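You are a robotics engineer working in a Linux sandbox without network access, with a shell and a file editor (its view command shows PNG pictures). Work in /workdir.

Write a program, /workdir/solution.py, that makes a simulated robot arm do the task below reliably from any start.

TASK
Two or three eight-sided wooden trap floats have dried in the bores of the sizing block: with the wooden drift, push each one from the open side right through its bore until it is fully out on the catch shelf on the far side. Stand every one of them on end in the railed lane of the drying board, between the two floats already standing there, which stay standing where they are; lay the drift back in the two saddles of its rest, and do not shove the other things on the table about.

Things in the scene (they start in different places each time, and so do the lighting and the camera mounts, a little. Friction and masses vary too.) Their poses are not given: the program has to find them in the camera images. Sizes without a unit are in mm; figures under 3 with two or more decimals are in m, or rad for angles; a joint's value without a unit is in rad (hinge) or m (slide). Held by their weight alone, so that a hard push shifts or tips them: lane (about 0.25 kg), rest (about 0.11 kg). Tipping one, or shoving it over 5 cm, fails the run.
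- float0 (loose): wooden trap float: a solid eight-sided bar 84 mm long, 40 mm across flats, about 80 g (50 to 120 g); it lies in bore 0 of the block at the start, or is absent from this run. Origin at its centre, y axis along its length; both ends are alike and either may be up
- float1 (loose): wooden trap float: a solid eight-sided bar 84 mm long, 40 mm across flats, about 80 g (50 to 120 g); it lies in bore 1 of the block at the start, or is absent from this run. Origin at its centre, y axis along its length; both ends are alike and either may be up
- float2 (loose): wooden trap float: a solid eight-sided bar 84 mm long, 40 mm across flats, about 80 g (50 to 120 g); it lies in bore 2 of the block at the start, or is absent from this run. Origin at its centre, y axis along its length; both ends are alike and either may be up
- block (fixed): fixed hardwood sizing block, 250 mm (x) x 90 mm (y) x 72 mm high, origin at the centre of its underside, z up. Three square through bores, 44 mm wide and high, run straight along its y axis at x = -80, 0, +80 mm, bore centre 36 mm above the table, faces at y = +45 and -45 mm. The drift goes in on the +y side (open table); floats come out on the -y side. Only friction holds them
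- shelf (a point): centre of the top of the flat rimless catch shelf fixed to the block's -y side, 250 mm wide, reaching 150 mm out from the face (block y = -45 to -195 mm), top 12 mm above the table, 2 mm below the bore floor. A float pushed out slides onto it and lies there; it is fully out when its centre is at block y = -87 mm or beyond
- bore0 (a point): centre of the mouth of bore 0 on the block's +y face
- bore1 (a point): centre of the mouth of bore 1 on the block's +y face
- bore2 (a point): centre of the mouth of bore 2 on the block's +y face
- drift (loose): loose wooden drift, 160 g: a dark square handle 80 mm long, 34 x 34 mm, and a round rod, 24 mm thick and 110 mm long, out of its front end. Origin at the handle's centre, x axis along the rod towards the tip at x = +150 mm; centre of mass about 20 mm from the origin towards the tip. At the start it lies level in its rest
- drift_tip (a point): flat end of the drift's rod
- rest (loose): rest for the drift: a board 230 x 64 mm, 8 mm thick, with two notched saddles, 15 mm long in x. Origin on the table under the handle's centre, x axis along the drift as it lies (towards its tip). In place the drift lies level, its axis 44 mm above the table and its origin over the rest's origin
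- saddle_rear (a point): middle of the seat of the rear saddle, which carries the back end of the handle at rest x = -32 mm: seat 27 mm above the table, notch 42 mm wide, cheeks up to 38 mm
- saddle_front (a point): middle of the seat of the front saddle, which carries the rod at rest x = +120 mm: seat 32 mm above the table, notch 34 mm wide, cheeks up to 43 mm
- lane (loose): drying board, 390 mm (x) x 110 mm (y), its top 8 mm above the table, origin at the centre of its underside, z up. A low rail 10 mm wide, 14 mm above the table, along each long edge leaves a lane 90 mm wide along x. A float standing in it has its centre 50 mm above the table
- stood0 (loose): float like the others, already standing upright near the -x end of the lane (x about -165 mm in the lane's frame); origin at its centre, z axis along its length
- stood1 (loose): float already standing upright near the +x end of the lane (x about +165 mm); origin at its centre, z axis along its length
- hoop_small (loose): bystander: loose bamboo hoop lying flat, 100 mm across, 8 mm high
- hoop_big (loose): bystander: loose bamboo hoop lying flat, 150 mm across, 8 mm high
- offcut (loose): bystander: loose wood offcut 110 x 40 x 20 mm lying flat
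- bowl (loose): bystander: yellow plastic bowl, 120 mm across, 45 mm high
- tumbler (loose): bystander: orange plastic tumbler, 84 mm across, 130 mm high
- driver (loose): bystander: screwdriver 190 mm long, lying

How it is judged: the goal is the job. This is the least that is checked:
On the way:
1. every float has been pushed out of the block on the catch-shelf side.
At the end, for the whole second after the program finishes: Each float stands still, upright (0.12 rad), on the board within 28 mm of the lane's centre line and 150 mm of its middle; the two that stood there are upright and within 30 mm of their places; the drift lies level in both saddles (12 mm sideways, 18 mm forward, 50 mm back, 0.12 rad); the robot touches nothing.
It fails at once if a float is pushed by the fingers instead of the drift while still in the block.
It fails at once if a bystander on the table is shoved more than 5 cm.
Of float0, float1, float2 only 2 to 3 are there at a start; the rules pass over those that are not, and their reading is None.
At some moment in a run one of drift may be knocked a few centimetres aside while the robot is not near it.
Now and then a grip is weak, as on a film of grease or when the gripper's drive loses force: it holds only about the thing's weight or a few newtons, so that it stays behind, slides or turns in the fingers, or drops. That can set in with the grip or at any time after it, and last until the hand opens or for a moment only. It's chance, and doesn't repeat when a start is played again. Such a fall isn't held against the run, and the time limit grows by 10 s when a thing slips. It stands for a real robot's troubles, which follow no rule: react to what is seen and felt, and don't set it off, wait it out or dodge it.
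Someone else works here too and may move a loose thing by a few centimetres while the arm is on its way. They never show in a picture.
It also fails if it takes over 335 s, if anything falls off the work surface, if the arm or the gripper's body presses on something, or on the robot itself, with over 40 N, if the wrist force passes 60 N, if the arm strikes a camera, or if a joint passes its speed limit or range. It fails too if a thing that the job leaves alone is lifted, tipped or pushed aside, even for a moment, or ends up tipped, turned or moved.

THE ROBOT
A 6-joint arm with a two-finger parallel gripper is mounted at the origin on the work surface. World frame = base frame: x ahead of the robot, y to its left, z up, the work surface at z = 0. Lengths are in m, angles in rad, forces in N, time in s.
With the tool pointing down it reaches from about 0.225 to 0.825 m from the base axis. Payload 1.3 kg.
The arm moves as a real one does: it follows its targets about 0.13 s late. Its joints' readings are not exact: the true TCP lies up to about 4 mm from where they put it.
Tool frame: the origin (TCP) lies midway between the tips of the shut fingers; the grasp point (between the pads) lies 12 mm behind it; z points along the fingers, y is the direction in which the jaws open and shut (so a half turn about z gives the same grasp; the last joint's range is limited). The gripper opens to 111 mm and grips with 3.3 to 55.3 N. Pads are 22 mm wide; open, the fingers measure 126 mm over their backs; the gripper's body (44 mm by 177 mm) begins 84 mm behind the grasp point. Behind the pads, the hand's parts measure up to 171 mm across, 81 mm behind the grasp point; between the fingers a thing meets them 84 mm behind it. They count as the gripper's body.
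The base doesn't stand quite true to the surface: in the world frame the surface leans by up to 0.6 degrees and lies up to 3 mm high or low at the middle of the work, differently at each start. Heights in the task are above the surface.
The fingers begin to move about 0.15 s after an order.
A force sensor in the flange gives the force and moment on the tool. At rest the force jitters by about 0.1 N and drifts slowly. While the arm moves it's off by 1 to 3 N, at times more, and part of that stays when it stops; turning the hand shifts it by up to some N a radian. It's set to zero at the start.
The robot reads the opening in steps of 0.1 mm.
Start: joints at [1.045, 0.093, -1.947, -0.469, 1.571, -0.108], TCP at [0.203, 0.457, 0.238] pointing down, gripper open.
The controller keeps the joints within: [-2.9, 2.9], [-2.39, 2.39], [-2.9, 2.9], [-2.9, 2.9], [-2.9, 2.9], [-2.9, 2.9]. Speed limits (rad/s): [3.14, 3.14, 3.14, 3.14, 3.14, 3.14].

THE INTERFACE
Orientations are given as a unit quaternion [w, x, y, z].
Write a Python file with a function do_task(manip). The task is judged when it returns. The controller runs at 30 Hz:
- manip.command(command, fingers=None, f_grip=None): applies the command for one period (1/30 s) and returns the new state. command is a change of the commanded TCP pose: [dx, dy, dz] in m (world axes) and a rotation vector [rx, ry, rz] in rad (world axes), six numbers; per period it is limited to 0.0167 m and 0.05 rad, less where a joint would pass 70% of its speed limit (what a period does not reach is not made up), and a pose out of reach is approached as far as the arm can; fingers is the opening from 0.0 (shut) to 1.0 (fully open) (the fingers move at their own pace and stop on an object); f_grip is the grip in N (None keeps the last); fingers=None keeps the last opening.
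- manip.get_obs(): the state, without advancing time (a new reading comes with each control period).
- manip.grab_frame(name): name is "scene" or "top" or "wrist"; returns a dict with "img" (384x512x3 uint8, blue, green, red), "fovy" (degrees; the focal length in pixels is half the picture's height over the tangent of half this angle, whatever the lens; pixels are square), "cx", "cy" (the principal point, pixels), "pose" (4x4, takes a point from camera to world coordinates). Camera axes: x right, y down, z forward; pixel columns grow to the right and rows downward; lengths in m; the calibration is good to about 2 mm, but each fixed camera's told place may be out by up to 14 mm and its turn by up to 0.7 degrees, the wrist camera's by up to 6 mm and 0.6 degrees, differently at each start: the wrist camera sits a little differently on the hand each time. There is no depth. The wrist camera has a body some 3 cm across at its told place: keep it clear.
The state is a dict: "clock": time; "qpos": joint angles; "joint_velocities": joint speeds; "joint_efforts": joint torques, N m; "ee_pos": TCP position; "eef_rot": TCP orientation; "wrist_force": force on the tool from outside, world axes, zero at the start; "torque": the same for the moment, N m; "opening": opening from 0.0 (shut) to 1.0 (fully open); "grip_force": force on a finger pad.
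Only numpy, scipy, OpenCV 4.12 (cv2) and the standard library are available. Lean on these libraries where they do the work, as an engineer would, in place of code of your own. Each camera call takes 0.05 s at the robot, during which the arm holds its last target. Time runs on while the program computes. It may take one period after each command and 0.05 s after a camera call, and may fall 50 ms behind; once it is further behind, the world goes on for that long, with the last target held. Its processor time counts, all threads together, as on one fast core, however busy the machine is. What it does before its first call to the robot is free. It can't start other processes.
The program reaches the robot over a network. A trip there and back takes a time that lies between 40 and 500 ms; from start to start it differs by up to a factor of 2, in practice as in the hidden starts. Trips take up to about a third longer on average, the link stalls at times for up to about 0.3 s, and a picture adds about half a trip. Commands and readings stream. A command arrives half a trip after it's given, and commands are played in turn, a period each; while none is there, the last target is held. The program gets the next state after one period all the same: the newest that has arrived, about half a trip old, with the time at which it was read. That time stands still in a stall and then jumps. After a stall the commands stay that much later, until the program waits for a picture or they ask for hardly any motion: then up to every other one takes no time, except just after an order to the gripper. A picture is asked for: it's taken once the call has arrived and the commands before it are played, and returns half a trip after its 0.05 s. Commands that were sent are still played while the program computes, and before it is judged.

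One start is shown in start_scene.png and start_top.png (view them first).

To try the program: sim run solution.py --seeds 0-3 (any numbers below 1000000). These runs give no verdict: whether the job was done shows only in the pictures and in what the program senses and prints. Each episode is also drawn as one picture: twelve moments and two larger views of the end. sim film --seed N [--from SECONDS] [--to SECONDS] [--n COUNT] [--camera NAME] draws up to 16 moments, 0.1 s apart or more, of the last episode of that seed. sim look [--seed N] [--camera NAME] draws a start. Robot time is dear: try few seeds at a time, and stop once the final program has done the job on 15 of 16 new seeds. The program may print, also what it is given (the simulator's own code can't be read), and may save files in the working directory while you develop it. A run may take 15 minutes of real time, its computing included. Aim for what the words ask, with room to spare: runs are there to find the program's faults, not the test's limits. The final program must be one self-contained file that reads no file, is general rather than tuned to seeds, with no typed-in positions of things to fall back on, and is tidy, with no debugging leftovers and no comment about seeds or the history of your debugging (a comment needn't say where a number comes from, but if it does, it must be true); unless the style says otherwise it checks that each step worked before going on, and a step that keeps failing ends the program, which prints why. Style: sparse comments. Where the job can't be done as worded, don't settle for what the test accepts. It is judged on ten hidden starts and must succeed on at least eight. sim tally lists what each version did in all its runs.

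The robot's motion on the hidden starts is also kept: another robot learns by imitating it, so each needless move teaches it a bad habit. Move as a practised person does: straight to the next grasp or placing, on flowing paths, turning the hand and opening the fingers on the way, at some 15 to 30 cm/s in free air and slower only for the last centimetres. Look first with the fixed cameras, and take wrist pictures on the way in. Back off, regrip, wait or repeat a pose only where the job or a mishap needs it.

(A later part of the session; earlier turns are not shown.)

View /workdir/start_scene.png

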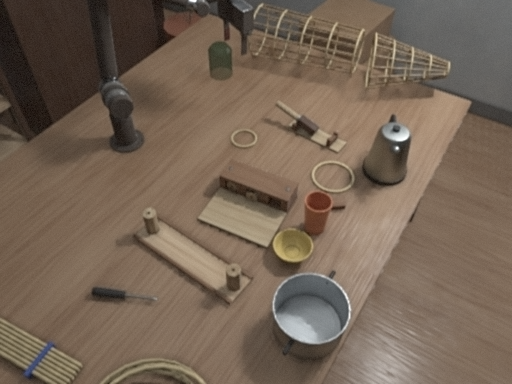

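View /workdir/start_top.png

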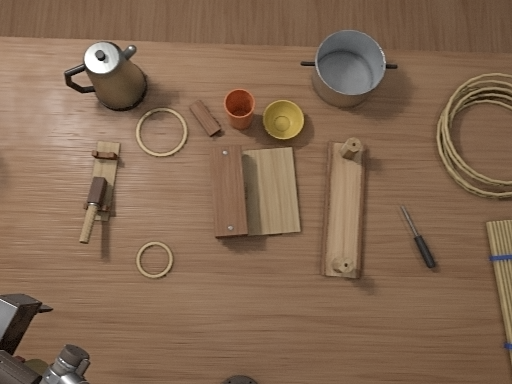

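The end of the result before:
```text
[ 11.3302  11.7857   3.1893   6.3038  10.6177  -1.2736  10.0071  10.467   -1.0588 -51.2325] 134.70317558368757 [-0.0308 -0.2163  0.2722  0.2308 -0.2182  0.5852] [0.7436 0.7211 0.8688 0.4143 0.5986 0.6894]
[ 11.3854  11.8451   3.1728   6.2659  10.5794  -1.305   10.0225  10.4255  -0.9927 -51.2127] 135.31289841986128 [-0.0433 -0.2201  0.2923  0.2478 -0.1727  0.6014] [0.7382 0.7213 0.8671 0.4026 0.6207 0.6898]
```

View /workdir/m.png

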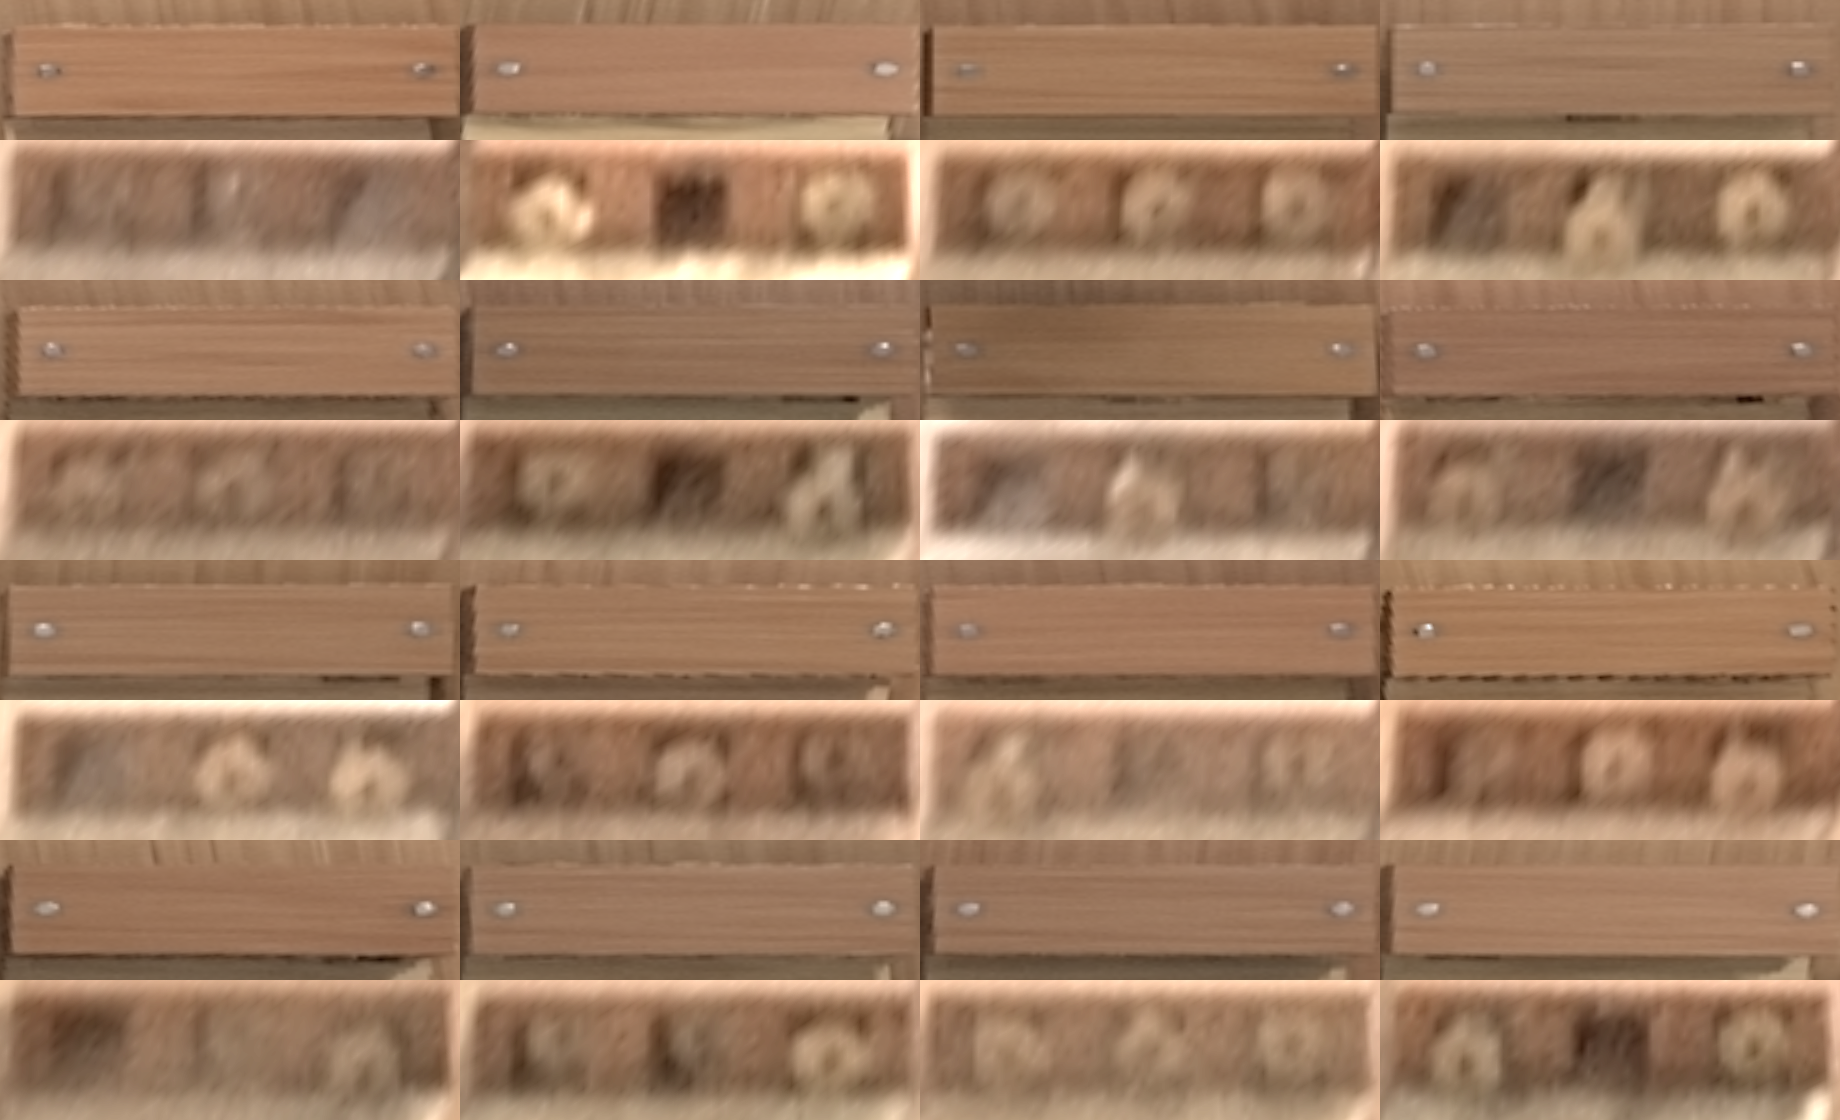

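```bash
cd /workdir; python3 - <<'E'
from ed import sub
s=open('src/a_geom.py').read(); i=s.index('def finger_shape'); j=s.index('BLOCK, LANE, REST')
open('src/a_geom.py','w').write(s[:i]+'''def finger_shape(side):
    """One finger and its pad, with the gripping face at y = 0."""
    flip = [1, side, 1]
    blade = np.r_[box((-11.4, 11.4), (3.2, 6.3), [-1.3]), box((-11.8, 11.8), (3.2, 10.6), [-85])]
    pad = np.r_[box((-10, 10), (.5, 3.2), [-1]), box((-10.4, 10.4), (.5, 3.2), [-51.2])]
    return Shape().solid(blade * flip, underside=False, outline_only=True).solid(pad * flip, outline_only=True)


'''+s[j:])
sub('a',"PAD_DEPTH = .012\n","")
sub('a',"""            return q if""","""            q[5] = wrap(q[5])
            return q if""")
sub('b',"score, A * scale, 0, doubt * scale)","score, A * scale, doubt * scale)")
sub('b',"def best_shift(self, score, A, shift, width)","def best_shift(self, score, A, width)")
sub('b'," @ B.T + shift + reach"," @ B.T + reach")
sub('c',"""        for score, x, y, yaw, posture in""","""        for _, x, y, yaw, posture in""")
sub('c',"for _, U in best):\n                best.append((score, T))","for U in best):\n                best.append(T)")
open('src/b_vision.py','a').write('''
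    def choose(self, name, shape, guesses, sigma, pictures, least, parent="table", keep=False):
        """Fit a thing from each guess, and with `keep` from its present pose too. Takes the best, if it reaches `least`."""
        before = best = self.save()
        top, tried = least, []
        for guess in [None] * keep + list(guesses):
            self.restore(before)
            if guess is not None:
                if any(d < .008 and a < 6 * DEG for d, a in (gap(guess, T) for T in tried)):
                    continue
                self.put(name, parent, guess, sigma, shape)
            merit = self.fit(name, pictures) + TONE_WEIGHT * self.tone(name, pictures) + .04 * (guess is None)
            tried.append(self.relative(name, parent))
            if merit > top:
                top, best = merit, self.save()
        self.restore(best)
        return best is not before
''')
E
cat > src/d_arm.py <<'E'


# ---------------------------------------------------------------- motion

RATE = 30
FAST, BRISK, SLOW, CREEP = .27, .16, .08, .035
TURN_RATE = 1.15
BUMP = 22.


class Arm:
    def __init__(self, manip):
        self.manip = manip
        self.obs = manip.get_obs()
        self.target = link_frames(START_JOINTS)[-1]
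        self.error = np.eye(4)    # true TCP minus the reading, in world axes
        self.resting_force = np.zeros(3)

    @property
    def goal(self):
        return pose(self.target[:3, 3] + self.error[:3, 3], self.error[:3, :3] @ self.target[:3, :3])

    @property
    def width(self):
        return self.obs["opening"] * STROKE

    def picture(self, camera):
        frame = self.manip.grab_frame(camera)
        self.obs = self.manip.get_obs()
        return Picture(camera, frame, self.obs)

    def step(self, T, **gripper):
        change = np.r_[T[:3, 3] - self.target[:3, 3], rotvec(T[:3, :3] @ self.target[:3, :3].T)]
        self.obs = self.manip.command(change, **gripper)
        self.target = T

    def wait(self, seconds):
        for _ in range(round(seconds * RATE)):
            self.step(self.target)

    def move(self, *legs, width=None, limit=BUMP, holding=0., blend=.4):
        """Flow through (pose, speed) legs. False if the force rose by `limit` or the fingers shut below `holding`."""
        points, times = [self.target], [0.]
        for T, speed in legs:
            points.append(pose(T[:3, 3] - self.error[:3, 3], self.error[:3, :3].T @ T[:3, :3]))
            distance, angle = gap(*points[-2:])
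            times.append(times[-1] + max(distance / speed, angle / TURN_RATE, 1e-3))
        window = np.hanning(round(blend * RATE) + 2)[1:-1]
        clock = np.arange(2 - len(window), np.ceil(times[-1] * RATE) + len(window)) / RATE
        shares = [np.convolve(np.clip((clock - a) / (b - a), 0, 1), window / window.sum(), "valid")
                  for a, b in zip(times, times[1:])]
        slides = np.diff([T[:3, 3] for T in points], axis=0)
        turns = [rotvec(B[:3, :3] @ A[:3, :3].T) for A, B in zip(points, points[1:])]
        gripper = {} if width is None else {"fingers": width / STROKE}
        baseline = np.array(self.obs["wrist_force"])
        for share in np.transpose(shares):
            R = points[0][:3, :3]
            for s, w in zip(share, turns):
                R = turn(s * w) @ R
            T = pose(points[0][:3, 3] + share @ slides, R)
            turning = gap(self.target, T)[1]
            self.step(T, **gripper)
            gripper = {}
            force = self.obs["wrist_force"] - baseline
            baseline += force * min(turning * 3, .1)    # turning the hand shifts the sensor's zero
            if np.linalg.norm(force) > limit:
                self.yield_to_contact()
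                return False
            if self.width < holding:
                return False
        return True

    def yield_to_contact(self):
        reading = link_frames(self.obs["qpos"])[-1]
        offset, w = reading[:3, 3] - self.target[:3, 3], rotvec(reading[:3, :3] @ self.target[:3, :3].T)
        count = int(max(np.linalg.norm(offset) / .012, np.linalg.norm(w) / .04)) + 1
        for _ in range(count):
            self.step(pose(self.target[:3, 3] + offset / count, turn(w / count) @ self.target[:3, :3]))

    def fingers(self, width, force=None):
        """Order an opening and wait until the fingers have stopped."""
        self.step(self.target, fingers=width / STROKE, f_grip=force)
        ordered, seen = self.obs["clock"], []
        while self.obs["clock"] < ordered + 2:
            self.step(self.target)
            seen.append((self.obs["clock"], self.width))
            recent = [w for t, w in seen if t > self.obs["clock"] - .09]
            gripped = force and self.obs["grip_force"] > .6 * force
            stopped = len(recent) > 2 and np.ptp(recent) < .3 * MM and (gripped or self.obs["clock"] > ordered + .7)
            if stopped or abs(self.width - width) < 3 * MM:
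                break
        return self.width
E
cat > src/e_task.py <<'E'


# ---------------------------------------------------------------- the job

ATTEMPTS = 5
FIXED = ("top", "scene")
DRIFT_GRIP, FLOAT_GRIP = 45., 30.
DRIFT_OPENING, FLOAT_OPENING = .062, .064
STANDOFF, PUSHED = .085, -.058      # block y of the drift's tip before and after a push
UPRIGHT = at(pitch=-np.pi / 2)
ON_TABLE = spread((5, 5, 0), (0, 0, 3))
ON_SHELF = spread((5, 4, .5), (1, .5, 4))
TUMBLED = spread((5, 5, 5), (8, 6, 4))
STANDING = spread((.3, 4, 4), (15, .3, .3))
DOWN = at(roll=np.pi)


def solids_distance(points, bodies):
    """Least clearance between the points and the bodies' solids."""
    return min((apply(inv(T), points) @ planes[:, :3].T + planes[:, 3]).max(1).min()
               for shape, T in bodies for planes in shape.planes)


class Job:
    def __init__(self, manip):
        self.arm = Arm(manip)
        self.first = {camera: self.arm.picture(camera) for camera in FIXED}
        self.world = World(list(self.first.values()))
        self.floats = []

    def run(self):
        self.survey()
        self.inspect_bores()
        self.repeat("push the floats out", self.push_all)
        self.repeat("lay the drift in its rest", self.lay_drift)
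        for name in self.floats:
            self.repeat(f"stand {name} in the lane", self.stand, name)
        self.repeat("leave everything in place", self.put_right)

    @staticmethod
    def repeat(what, step, *args):
        for _ in range(ATTEMPTS):
            trouble = step(*args)
            if not trouble:
                return
            print(f"{what}: {trouble}")
        raise Failure(f"could not {what}: {trouble}")

    # -------- seeing

    def look(self, *cameras):
        pictures = [self.arm.picture(camera) for camera in cameras]
        self.world.hand_moved(pictures[-1].tcp)
        return pictures

    def move(self, *legs, **options):
        hand, tcp = self.world.pose("hand"), self.world.tcp
        self.arm.error = pose(hand[:3, 3] - tcp[:3, 3], hand[:3, :3] @ tcp[:3, :3].T)
        return self.arm.move(*legs, **options)

    def survey(self):
        world, pictures = self.world, list(self.first.values())
        if not world.fit("hand", self.look("wrist"), least=.35) > .35:
            print("the fingers are not clear in the wrist picture: using the told camera mount")
        reach = (.52, 0), (.42, .70), .005
        rough = spread((15, 15, 0), (0, 0, 3))
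        overhead = Overhead(world, pictures[:1], *reach)
        self.need("lane", LANE, overhead.search(LANE, [at()], np.arange(0, 180, 3) * DEG, 2, .05), rough)
        overhead.exclude("lane")
        guesses = overhead.search(BLOCK, [at()], np.arange(0, 360, 4) * DEG, 3, .045)
        self.need("block", BLOCK, guesses + [guesses[0] @ at(y=-.24, yaw=np.pi)], rough)
        for name, x in (("stood0", -.165), ("stood1", .165)):
            world.put(name, "lane", at(x, 0, BOARD_TOP + FLOAT_HALF) @ UPRIGHT, spread((.3, 9, 9), (15, .3, .3)), FLOAT)
            world.fit(name, pictures, least=.3)
        overhead = Overhead(world, pictures, *reach, taken=("lane", "block"))
        postures = [at(z=.04, pitch=-8 * DEG)]
        self.need("drift", DRIFT, overhead.search(DRIFT, postures, np.arange(0, 360, 6) * DEG, 2, .025),
                  spread(8, (3, 8, 4)))
        overhead = Overhead(world, pictures, world.local["drift"][:2, 3], (.30, .30), .004)
        guesses = overhead.search(REST, [at()], np.arange(0, 360, 4) * DEG, 3, .035)
        under = at(*world.local["drift"][:2, 3], yaw=heading(world.local["drift"][:3, 0]))
        self.need("rest", REST, guesses + [under, under @ at(yaw=np.pi)], spread((8, 6, 0), (0, 0, 3)))

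    def need(self, name, shape, guesses, sigma):
        if not self.world.choose(name, shape, guesses, sigma, list(self.first.values()), .35):
            raise Failure(f"cannot find the {name}")

    def track(self, name, pictures, sigma, least=.35):
        """Measure a thing that lies where it was last seen, or a few centimetres from there."""
        world = self.world
        T, shape = world.relative(name, "table"), world.shape[name]
        size = np.linalg.norm(shape.edges[:, 0], axis=1).max()
        cell = .003 if pictures[-1].camera == "wrist" and size < .2 else .004
        overhead = Overhead(world, pictures, T[:2, 3], (size + .07,) * 2, cell)
        yaws = np.arange(-8, 9) * min(cell / size * 2, 7 * DEG)
        guesses = overhead.search(shape, [shifted(T, -T[:3, 3] * [1, 1, 0])], yaws, 2, size / 5)
        world.loosen(name, sigma * .3)
        return world.choose(name, shape, guesses, sigma, pictures, least, keep=True)

    def find(self, name):
        """Search the fixed cameras' view for a thing that has been dropped or knocked away."""
        world = self.world
        near, shape = world.relative(name, "table")[:3, 3], world.shape[name]
        world.forget(name)
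        self.stand_back(near)
        pictures = self.look(*FIXED)
        if name == "drift":
            overhead = Overhead(world, pictures, near[:2], (.42, .42), .004, taken=["lane"])
            postures = [at(z=.02), at(z=.04), at(z=.036, pitch=-13 * DEG)]
            guesses = overhead.search(shape, postures, np.arange(0, 360, 6) * DEG, 8, .025)
        else:
            overhead = Overhead(world, pictures, near[:2], (.32, .32), .003, before=self.first)
            postures = [at(z=FLOAT_RADIUS + .002), at(z=FLOAT_RADIUS + SHELF_TOP), at(z=FLOAT_HALF + BOARD_TOP) @ UPRIGHT]
            guesses = overhead.search(shape, postures, np.arange(0, 180, 7.5) * DEG, 20, .02)
            others = [world.relative(n, "table")[:3, 3] for n, s in world.shape.items() if s is FLOAT]
            guesses = [T for T in guesses if np.linalg.norm(T[:3, 3] - others, axis=1).min() > .03][:8]
        if not world.choose(name, shape, guesses, TUMBLED, pictures, .35):
            raise Failure(f"cannot find {name} after it was lost")

    def stand_back(self, spot):
        """Lift the hand out of the fixed cameras' view of a spot."""
        here = self.arm.goal
        up = shifted(here, Z * max(.16 - here[2, 3], 0))
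        bearing = heading(spot) + .35
        away = at(.33 * np.cos(bearing), .33 * np.sin(bearing), .22, yaw=bearing + 45 * DEG) @ DOWN
        self.move((up, BRISK), *self.route(away, .16, start=up), width=FLOAT_OPENING)

    def inspect_bores(self):
        """Glance at the open face on the way to the drift, to see which bores hold a float."""
        world = self.world
        block = world.pose("block")
        mouth = apply(block, (0, BLOCK_FACE, BORE_HEIGHT))
        T = pose(apply(block, (-.05, .30, .19)), self.arm.goal[:3, :3])
        for _ in range(8):
            camera = T @ CAMERA_MOUNT
            sight = camera[:3, :3] @ unit(np.array([-.05, .14, 1]))
            T[:3, :3] = turn(.6 * np.cross(sight, unit(mouth - camera[:3, 3]))) @ T[:3, :3]
        self.move((T, FAST))
        pictures = self.look("wrist")
        if world.fit("block", pictures, least=.3) < .3:
            raise Failure("the block is not where the fixed cameras showed it")
        self.bores = {f"float{i}": BORES[i] for i in self.full_bores(pictures[0])}
        self.floats = list(self.bores)

    def full_bores(self, picture):
        def colour(x, y, z):
            return self.world.read(apply(self.world.pose("block"), box(x, [y], z)), picture, picture.colour).mean(0)

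        rel = np.linspace(-.012, .012, 5)
        wall = np.mean([colour([x - .008, x, x + .008], BLOCK_FACE, BORE_HEIGHT + rel) for x in (-.04, .04)], axis=0)
        difference = np.array([colour(x + rel, BLOCK_FACE, BORE_HEIGHT + rel) - wall for x in BORES])
        print("bores", difference.round(2).tolist())
        paler = difference[:, 2] + .3 * difference[:, 0]
        return [i for i in range(3) if paler[i] > .06 or i != paler.argmin()]

    def held(self, name, pictures):
        """Measure how a thing sits in the fingers."""
        world = self.world
        grasp = at(z=-.012)
        slipped = [grasp @ at(x, 0, 0, pitch=a * DEG) @ inv(grasp) @ world.local[name]
                   for x, a in [(0, 0), (.02, 0), (-.02, 0), (0, 20), (0, -20), (0, 45), (0, -45), (0, 70), (0, -70)]]
        world.loosen(name, self.play(name, 2, 1.5))
        if world.choose(name, world.shape[name], slipped[:1], self.play(name, 8, 5), pictures, .45, "hand", keep=True):
            return True
        return world.choose(name, world.shape[name], slipped[1:], self.play(name, 8, 8), pictures, .45, "hand")

    def play(self, name, slide, pivot):
        """How a gripped thing can move: it slides along the pads and pivots about the jaws' axis."""
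        return spread((slide, .3, slide), (.3, pivot, .3))

    # -------- planning

    def clearance(self, T, opening, ignore):
        """Least distance from the open fingers, the palm and the camera to the table and the things on it."""
        finger = box((-.011, 0, .011), (opening / 2, opening / 2 + .008), np.linspace(-.09, 0, 8))
        palm = box((-.022, .022), np.linspace(-.088, .088, 8), (-.094, -.13, -.17))
        camera = CAMERA_MOUNT[:3, 3] + box(*[(-.018, .018)] * 3)
        points = apply(T, np.r_[finger, finger * [1, -1, 1], palm, camera])
        world = self.world
        bodies = [(shape, world.pose(name)) for name, shape in world.shape.items() if name != ignore]
        return min(solids_distance(points, bodies), apply(inv(world.pose("table")), points)[:, 2].min())

    def joints(self, T):
        bearing = heading(T[:3, 3])
        seed = [bearing, .4, -1.8, -.6, np.pi / 2, wrap(bearing - heading(T[:3, 0]))]
        return solve_joints(T, seed)

    def cheapest(self, options, opening, ignore, follow_up=None):
        """Of (hand pose, penalty) options, the reachable one that best combines a short way with room to spare."""
        here = self.arm.goal
        ranked = sorted(((penalty + .3 * gap(here, T)[1] + 250 * max(.005 - self.clearance(T, opening, ignore), 0), i)
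                         for i, (T, penalty) in enumerate(options)))
        for cost, i in ranked:
            T = options[i][0]
            if cost < 3.5 and self.joints(T) is not None and self.joints(shifted(T, .07 * Z)) is not None:
                if follow_up is None or follow_up(T):
                    return T
        raise Failure(f"no room or reach for the hand at {ignore}")

    def route(self, goal, height, start=None):
        """Legs to a pose, over `height` on the way, turning the way round that the last joint allows."""
        start = self.arm.goal if start is None else start
        a, b = self.joints(start), self.joints(goal)
        if b is None:
            raise Failure("a pose on the way is out of reach")
        turned = rotvec(goal[:3, :3] @ start[:3, :3].T)
        legs = []
        for share in (.25, .5, .75):
            p = start[:3, 3] + share * (goal[:3, 3] - start[:3, 3])
            p[2] = max(p[2], height)
            if a is not None and abs(a[5] - b[5]) > 2.3:
                R = link_frames(a + share * (b - a))[-1][:3, :3]
            else:
                R = turn(share * turned) @ start[:3, :3]
            legs.append((pose(p, R), FAST))
        return legs + [(goal, FAST)]

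    # -------- picking up

    def drift_grasp(self):
        drift = self.world.pose("drift")
        faces = [drift @ at(roll=k * np.pi / 2) for k in range(4)]
        drift = max(faces, key=lambda T: T[2, 2])
        self.world.local["drift"] = inv(self.world.pose("table")) @ drift
        options = [(drift @ at(x, 0, -depth, yaw=yaw) @ DOWN, 20 * abs(x - .005) + 30 * (.009 - depth) + (yaw == 0) * .2)
                   for x in (.005, -.005, .015, -.015) for depth in (.009, .003) for yaw in (np.pi, 0)]
        return self.cheapest(options, DRIFT_OPENING, "drift", self.drift_can_work)

    def drift_can_work(self, hand):
        grip = inv(self.world.pose("drift")) @ hand
        uses = [self.bore_pose(x, STANDOFF) for x in self.bores.values()] + [self.world.pose("rest") @ at(z=DRIFT_HEIGHT)]
        return all(self.joints(T @ grip) is not None for T in uses)

    def float_grasp(self, name):
        """A grasp slanted towards one end, so that the hand slants as much the other way once that end is up."""
        T = self.world.pose(name)
        options = []
        for roll, end, slant, flip in product(range(8), (0, np.pi), (45, 30), (0, np.pi)):
            hand = T @ at(roll=roll * np.pi / 4) @ at(yaw=end) @ at(pitch=slant * DEG) @ at(z=-.007, yaw=flip) @ DOWN
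            if hand[2, 2] < -.55 and abs(hand[2, 1]) < .38:
                options.append((hand, (slant != 45) * .8))
        return self.cheapest(options, FLOAT_OPENING, name)

    def pick(self, name, plan, opening, force, thickness, height):
        """Fetch a thing, measuring it once more from just above. Returns what went wrong, if anything."""
        world = self.world
        for _ in range(3):
            grasp = plan()
            hover = shifted(grasp @ at(z=-.045), .035 * Z)
            if not self.move(*self.route(hover, height), width=opening):
                return "the hand met something on the way"
            pictures = self.look("wrist")
            if not self.track(name, pictures, TUMBLED if name == "drift" else self.resting(name)):
                self.find(name)
                continue
            if name == "drift":
                self.track("rest", pictures, ON_TABLE)
            distance, angle = gap(grasp, grasp := plan())
            if distance < .06 and angle < .7:
                break
            height = 0
        else:
            return "it keeps moving"
        lined_up = grasp @ at(z=-.04)
        if not self.move((lined_up, BRISK), (grasp @ at(z=-.012), BRISK), (grasp, SLOW), limit=10):
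            self.move((hover, BRISK))
            return "the fingers met something"
        if abs(self.arm.fingers(0, force) - thickness) > .005:
            self.arm.fingers(opening)
            self.move((hover, BRISK))
            return "the fingers did not close on it"
        T = inv(grasp) @ world.pose(name)
        across = T[:3, 1 + np.abs(T[1, 1:3]).argmax()]
        x = unit(T[:3, 0] * [1, 0, 1])
        y = Y * np.sign(across[1])
        world.put(name, "hand", pose(T[:3, 3] * [1, 0, 1], np.c_[x, y, np.cross(x, y)]), self.play(name, 3, 2))

    def resting(self, name):
        return STANDING if abs(self.world.pose(name)[2, 0]) > .9 else ON_SHELF

    def holds(self, name):
        return self.world.parent[name] == "hand"

    def let_go(self, name, opening, sigma, parent="table"):
        world = self.world
        world.put(name, parent, inv(world.pose(parent)) @ self.arm.goal @ world.local[name], sigma)
        self.arm.fingers(opening)

    def hand_for(self, name, T):
        return T @ inv(self.world.local[name])

    def mishap(self, name, spot, trouble):
        """After a slip: set the thing down on a free spot if it is still held, and find out where it lies."""
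        world = self.world
        if self.arm.width > .015:
            hand = self.hand_for(name, spot)
            if hand[2, 2] > -.5 or self.joints(hand) is None or self.clearance(hand, FLOAT_OPENING, name) < .002:
                hand = pose(spot[:3, 3] + .005 * Z, (at(yaw=heading(self.arm.goal[:3, 0])) @ DOWN)[:3, :3])
            above = shifted(hand, .04 * Z)
            self.move(*self.route(above, above[2, 3]), limit=10, holding=.015)
            self.move((hand, CREEP), limit=5, holding=.015)
        self.let_go(name, FLOAT_OPENING, TUMBLED)
        self.move((self.arm.goal @ at(z=-.06), BRISK))
        if not (abs(world.local[name][2, 3] - spot[2, 3]) < .012 and self.track(name, self.look("wrist"), TUMBLED, .5)):
            self.find(name)
        return trouble

    # -------- the drift

    def bore_pose(self, x, tip_y, lift=0.):
        """The drift's pose when it points into a bore."""
        return self.world.pose("block") @ at(x, tip_y + DRIFT_TIP, BORE_HEIGHT + lift, yaw=-np.pi / 2)

    def fetch_drift(self):
        if self.holds("drift"):
            return None
        trouble = self.pick("drift", self.drift_grasp, DRIFT_OPENING, DRIFT_GRIP, HANDLE_WIDTH, .12)
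        if not trouble:
            self.withdraw()
        return trouble

    def withdraw(self):
        """Pull the drift straight out if its tip is in a bore."""
        block = self.world.pose("block")
        x, y, z = apply(inv(block) @ self.arm.goal @ self.world.local["drift"], DRIFT_TIP * X)
        if abs(x) < .12 and -.1 < y < BLOCK_FACE + .02 and z < .07:
            self.move((shifted(self.arm.goal, block[:3, 1] * (STANDOFF - y)), BRISK))

    def drift_slipped(self, trouble):
        self.withdraw()
        return self.mishap("drift", self.bore_pose(0, STANDOFF + .01, HANDLE_WIDTH / 2 - BORE_HEIGHT + MM), trouble)

    def drift_sits_well(self, pictures):
        if abs(self.arm.width - HANDLE_WIDTH) > .004 or not self.held("drift", pictures):
            return False
        x, _, z = inv(self.world.local["drift"])[:3, 3]
        return -.03 < x < .024 and z < .004 and abs(self.world.local["drift"][2, 0]) < np.sin(14 * DEG)

    def push_all(self):
        world, grip = self.world, {"holding": HANDLE_WIDTH - .004}
        trouble = self.fetch_drift()
        if trouble:
            return trouble

        def hand(x, tip_y, lift=0.):
            return self.hand_for("drift", self.bore_pose(x, tip_y, lift))

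        here = self.arm.goal
        lifted = shifted(here, Z * max(.085 - here[2, 3], 0))
        ready = hand(next(iter(self.bores.values())), STANDOFF + .03, .03)
        if not self.move((lifted, BRISK), *self.route(ready, .085, lifted), **grip):
            return self.drift_slipped("the drift dropped or met something")
        pictures = self.look("scene", "wrist")
        if not self.drift_sits_well(pictures):
            return self.drift_slipped("the drift has slipped")
        legs = []
        for name, x in list(self.bores.items()):
            legs += [(hand(x, STANDOFF), BRISK), (hand(x, PUSHED), SLOW)]
            if not self.move(*legs, limit=35, **grip):
                return self.drift_slipped("the drift slipped or jammed")
            pictures = self.look("top", "wrist")
            if not self.drift_sits_well(pictures):
                return self.drift_slipped("the drift slid in the fingers")
            tip = apply(world.relative("drift", "block"), DRIFT_TIP * X)[1]
            if tip > PUSHED + .007 and not self.move((hand(x, PUSHED), SLOW), limit=35, **grip):
                return self.drift_slipped("the drift slipped or jammed")
            T = world.local["block"] @ at(x, PUSHED - FLOAT_HALF, SHELF_TOP + FLOAT_RADIUS, yaw=np.pi / 2)
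            world.put(name, "table", T, ON_SHELF, FLOAT)
            seen = self.track(name, pictures[:1], ON_SHELF)
            print(name, "tip", tip, seen, world.relative(name, "block")[:3, 3])
            del self.bores[name]
            legs = [(hand(x, STANDOFF), BRISK)]
        self.exit = legs

    def lay_drift(self):
        world, grip = self.world, {"holding": HANDLE_WIDTH - .004}
        legs, self.exit = self.exit, []
        trouble = self.fetch_drift()
        if trouble:
            return trouble

        def hand(lift):
            return self.hand_for("drift", world.pose("rest") @ at(z=DRIFT_HEIGHT + lift))

        if not legs:
            legs = [(shifted(self.arm.goal, Z * max(.085 - self.arm.goal[2, 3], 0)), BRISK)]
        if not self.move(*legs, *self.route(hand(.045), .085, legs[-1][0]), **grip):
            return self.drift_slipped("the drift dropped or met something")
        pictures = self.look("top", "wrist")
        if not self.drift_sits_well(pictures):
            return self.drift_slipped("the drift has slipped")
        if not self.track("rest", pictures, ON_TABLE):
            return "the rest is not in sight"
        self.move((hand(.025), BRISK), (hand(.008), SLOW), (hand(0), CREEP), limit=5, **grip)
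        self.let_go("drift", DRIFT_OPENING, spread(2, 1))
        self.move((shifted(self.arm.goal, .06 * Z), BRISK))
        if not self.track("drift", self.look("wrist"), TUMBLED):
            self.find("drift")
        return None if self.drift_in_place() else "it does not lie in both saddles"

    def drift_in_place(self):
        T = self.world.relative("drift", "rest")
        print("drift in rest", T[:3, 3], T[:3, 0])
        return (np.abs(T[:3, 3] - [-.004, 0, DRIFT_HEIGHT]) < [.015, .008, .006]).all() and T[0, 0] > np.cos(4.5 * DEG)

    # -------- the floats

    def standing_pose(self, name):
        """Hand pose that stands the held float on the free spot of the lane nearest to its share of the row."""
        world = self.world
        lane = world.pose("lane")
        along = np.sign(lane[:3, 0] @ world.pose("block")[:3, 0])
        wanted = along * .074 * (self.floats.index(name) - (len(self.floats) - 1) / 2)
        grip = inv(world.local[name])
        if grip[0, 2] > 0:
            grip = at(yaw=np.pi) @ grip
        options = [(lane @ at(x, 0, BOARD_TOP + FLOAT_HALF, yaw=yaw) @ UPRIGHT @ grip, 10 * abs(x - wanted))
                   for x in wanted + np.array([0, -1, 1, -2, 2, -4, 4, -6, 6, -9, 9]) * .012 if abs(x) < .12
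                   for yaw in (-np.pi / 2, np.pi / 2)]
        return self.cheapest(options, FLOAT_OPENING + .01, name)

    def float_slipped(self, name, trouble):
        world = self.world
        block = world.pose("block")
        others = np.array([world.pose(n)[:3, 3] for n, s in world.shape.items() if s is FLOAT and n != name])
        x = max(BORES, key=lambda x: np.linalg.norm(apply(block, (x, -.12, 0)) - others, axis=1).min())
        spots = [block @ at(x, -.12, SHELF_TOP + FLOAT_RADIUS + MM, yaw=yaw, roll=roll)
                 for yaw in (-np.pi / 2, np.pi / 2) for roll in (0, np.pi)]
        spot = min(spots, key=lambda T: gap(self.hand_for(name, T), block @ at(yaw=np.pi / 2) @ DOWN)[1])
        return self.mishap(name, spot, trouble)

    def stand(self, name):
        world, grip = self.world, {"holding": 2 * FLOAT_RADIUS - .006}
        trouble = self.pick(name, lambda: self.float_grasp(name), FLOAT_OPENING, FLOAT_GRIP, 2 * FLOAT_RADIUS, .115)
        if trouble:
            return trouble
        lifted = shifted(self.arm.goal, .04 * Z)
        if not self.move((lifted, BRISK), *self.route(shifted(self.standing_pose(name), .05 * Z), .11, lifted), **grip):
            return self.float_slipped(name, "it dropped or met something")
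        pictures = self.look("wrist")
        if not self.held(name, pictures):
            return self.float_slipped(name, "it has slipped")
        self.track("lane", pictures, ON_TABLE)
        hand = self.standing_pose(name)
        self.move((shifted(hand, .03 * Z), BRISK), (shifted(hand, .008 * Z), SLOW), (hand, CREEP), limit=5, **grip)
        if self.arm.width < grip["holding"]:
            return self.float_slipped(name, "it dropped")
        self.let_go(name, FLOAT_OPENING, STANDING, "lane")
        self.move((shifted(self.arm.goal @ at(z=-.06), .025 * Z), BRISK))

    def put_right(self):
        """Check the whole job with the fixed cameras, and redo whatever has been upset."""
        pictures = self.look(*FIXED)
        for name in self.floats:
            print(name, self.track(name, pictures, STANDING), self.world.relative(name, "lane")[:3, 3])
        self.track("rest", pictures, ON_TABLE)
        if not self.track("drift", pictures, TUMBLED):
            self.find("drift")
        if not self.drift_in_place():
            self.repeat("lay the drift in its rest", self.lay_drift)
            return "the drift had been moved"


def do_task(manip):
    try:
        Job(manip).run()
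    except Failure as failure:
        print(f"stopped: {failure}")
E
cat > tail.py <<'E'

# ---- development recorder
import pickle as _pk, traceback as _tb, time as _tm
np.set_printoptions(precision=4,suppress=True,linewidth=200)
class _Rec:
    def __init__(s,m): s.m=m; s.log=[]; s.frames=[]; s.ev=[]; s.job=None
    def get_obs(s): return s.m.get_obs()
    def command(s,c,**k):
        k=_inject(s,k)
        o=s.m.command(c,**k); s.log.append((o,s.job.arm.target.copy() if s.job else None,k)); return o
    def grab_frame(s,n):
        f=s.m.grab_frame(n); s.frames.append((n,f,s.m.get_obs())); return f
def _inject(s,k): return k
_R=[None]
_pi=Picture.__init__
def _pinit(s,c,f,o): _pi(s,c,f,o); s.idx=len(_R[0].frames)-1
Picture.__init__=_pinit
_ch,_fit=World.choose,World.fit
_depth=[0];_q=[]
def _st(w): return (dict(w.local),dict(w.parent),list(w.shape),w.cov.astype(np.float32),w.tcp)
def _fit2(w,name,pics,least=0.):
    pre=_st(w) if not _depth[0] else None
    q=_fit(w,name,pics,least)
    if _depth[0]: _q.append('%.2f/%.2f'%(q,w.tone(name,pics)))
    else: _R[0].ev.append((_R[0].m.get_obs()['clock'],name,[p.idx for p in pics],'%.2f'%q,q>=least,_st(w),pre))
    return q
def _ch2(w,name,shape,g,sg,pics,*a,**k):
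    _depth[0]=1; _q.clear(); pre=_st(w); r=_ch(w,name,shape,g,sg,pics,*a,**k); _depth[0]=0
    _R[0].ev.append((_R[0].m.get_obs()['clock'],name,[p.idx for p in pics],' '.join(_q),r,_st(w),pre)); return r
World.choose,World.fit=_ch2,_fit2
def do_task(manip):
    r=_R[0]=_Rec(manip)
    try:
        r.job=Job(r); r.job.run(); print('DONE')
    except Failure as f: print('stopped:',f)
    except Exception: print(_tb.format_exc())
    k='%d'%(abs(r.frames[0][1]['pose'][0,3])*1e8); print('KEY',k)
    _pk.dump((r.log,r.frames,r.ev),open(f'/workdir/data/r{k}.pkl','wb'))
E
cat > go.py <<'E'
import sys,subprocess,re,os
from dbg import build
src=build('abcde'); open('solution.py','w').write(src)
extra=open(sys.argv[2]).read() if len(sys.argv)>2 else ''
open('dev.py','w').write(src+open('tail.py').read()+extra)
t=subprocess.run(['sim','run','dev.py','--seeds',sys.argv[1]],capture_output=True,text=True); t=t.stdout+t.stderr; print(t)
for s,k in re.findall(r'seed (\d+): .*?KEY (\d+)',t,re.S):
    if os.path.exists(f'data/r{k}.pkl'): os.rename(f'data/r{k}.pkl',f'data/run{s}.pkl')
E
cat > show.py <<'E'
from dbg import *
exec(build('abcde'))
SH=lambda n: {'bl':BLOCK,'la':LANE,'re':REST,'dr':DRIFT,'fl':FLOAT,'st':FLOAT}[n[:2]]
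def world(fr,st):
    w=World([Picture(*fr[0])]); w.local,w.parent,w.cov,w.tcp=dict(st[0]),dict(st[1]),st[3].astype(float),st[4]; w.shape={n:SH(n) for n in st[2]}; return w
def loadrun(s): return pickle.load(open(f'data/run{s}.pkl','rb'))
if __name__=='__main__':
    log,fr,ev=loadrun(sys.argv[1]); last={}
    for t,n,idx,q,ok,st,pre in ev:
        w=world(fr,st); d=''
        if n in pre[0] and n!='hand' and pre[1][n]==st[1][n]:
            D=inv(pre[0][n])@st[0][n]; d='d=%s r=%s'%((D[:3,3]*1e3).round(1),np.degrees(rotvec(D[:3,:3])).round(1))
        print('%.1f'%t,n,[(i,fr[i][0][0]) for i in idx],q,'' if ok else 'FAIL',d,'hand',(st[0]['hand'][:3,3]*1e3).round(1),'tz %.1f'%(apply(st[0]['table'],[.55,0,0])[2]*1e3))
        for i in idx: last[i]=st
    sel=[int(x) for x in sys.argv[2].split(',')] if len(sys.argv)>2 else [i for i in range(len(fr)) if fr[i][0]=='wrist']
    out=[]
    z=1 if len(sel)>6 else 1.3 if len(sel)>4 else 1.9
    for i in sel:
        im=draw(world(fr,last[i]),Picture(*fr[i]),fr[i][1]['img'],z=z) if i in last else cv2.resize(fr[i][1]['img'],None,fx=z,fy=z)
        cv2.putText(im,'%d t=%.1f'%(i,fr[i][2]['clock']),(4,16),0,.55,(255,255,255),1); out.append(im)
    cv2.imwrite('m.png',grid(out,4 if z==1 else 3 if z==1.3 else 2))
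E
python3 go.py 0; python3 show.py 0
```

View /workdir/m.png

```text
seed 0: stopped at 12.56 s: joint 5 passed its speed limit (12.56 s, 0.52 s of it while the program computed)
  peaks (forces smoothed over 0.04 s; joint_speed as a share of its limit): {'wrist_N': 26.96, 'joint_speed': 1.19}
  printed:
    bores [[0.38999998569488525, -0.12999999523162842, 0.10999999940395355], [0.09000000357627869, -0.07000000029802322, 0.07999999821186066], [-0.3700000047683716, -0.03999999910593033, -0.019999999552965164]]
    float0 tip 0.03368538880421609 True [-0.1094 -0.1527  0.032 ]
seed 0 drawn, picture: /workdir/pics/film_20_0.png
1 run

Traceback (most recent call last):
  File "/workdir/show.py", line 8, in <module>
    log,fr,ev=loadrun(sys.argv[1]); last={}
              ~~~~~~~^^^^^^^^^^^^^
  File "/workdir/show.py", line 6, in loadrun
    def loadrun(s): return pickle.load(open(f'data/run{s}.pkl','rb'))
                                       ~~~~^^^^^^^^^^^^^^^^^^^^^^^^^
FileNotFoundError: [Errno 2] No such file or directory: 'data/run0.pkl'
```

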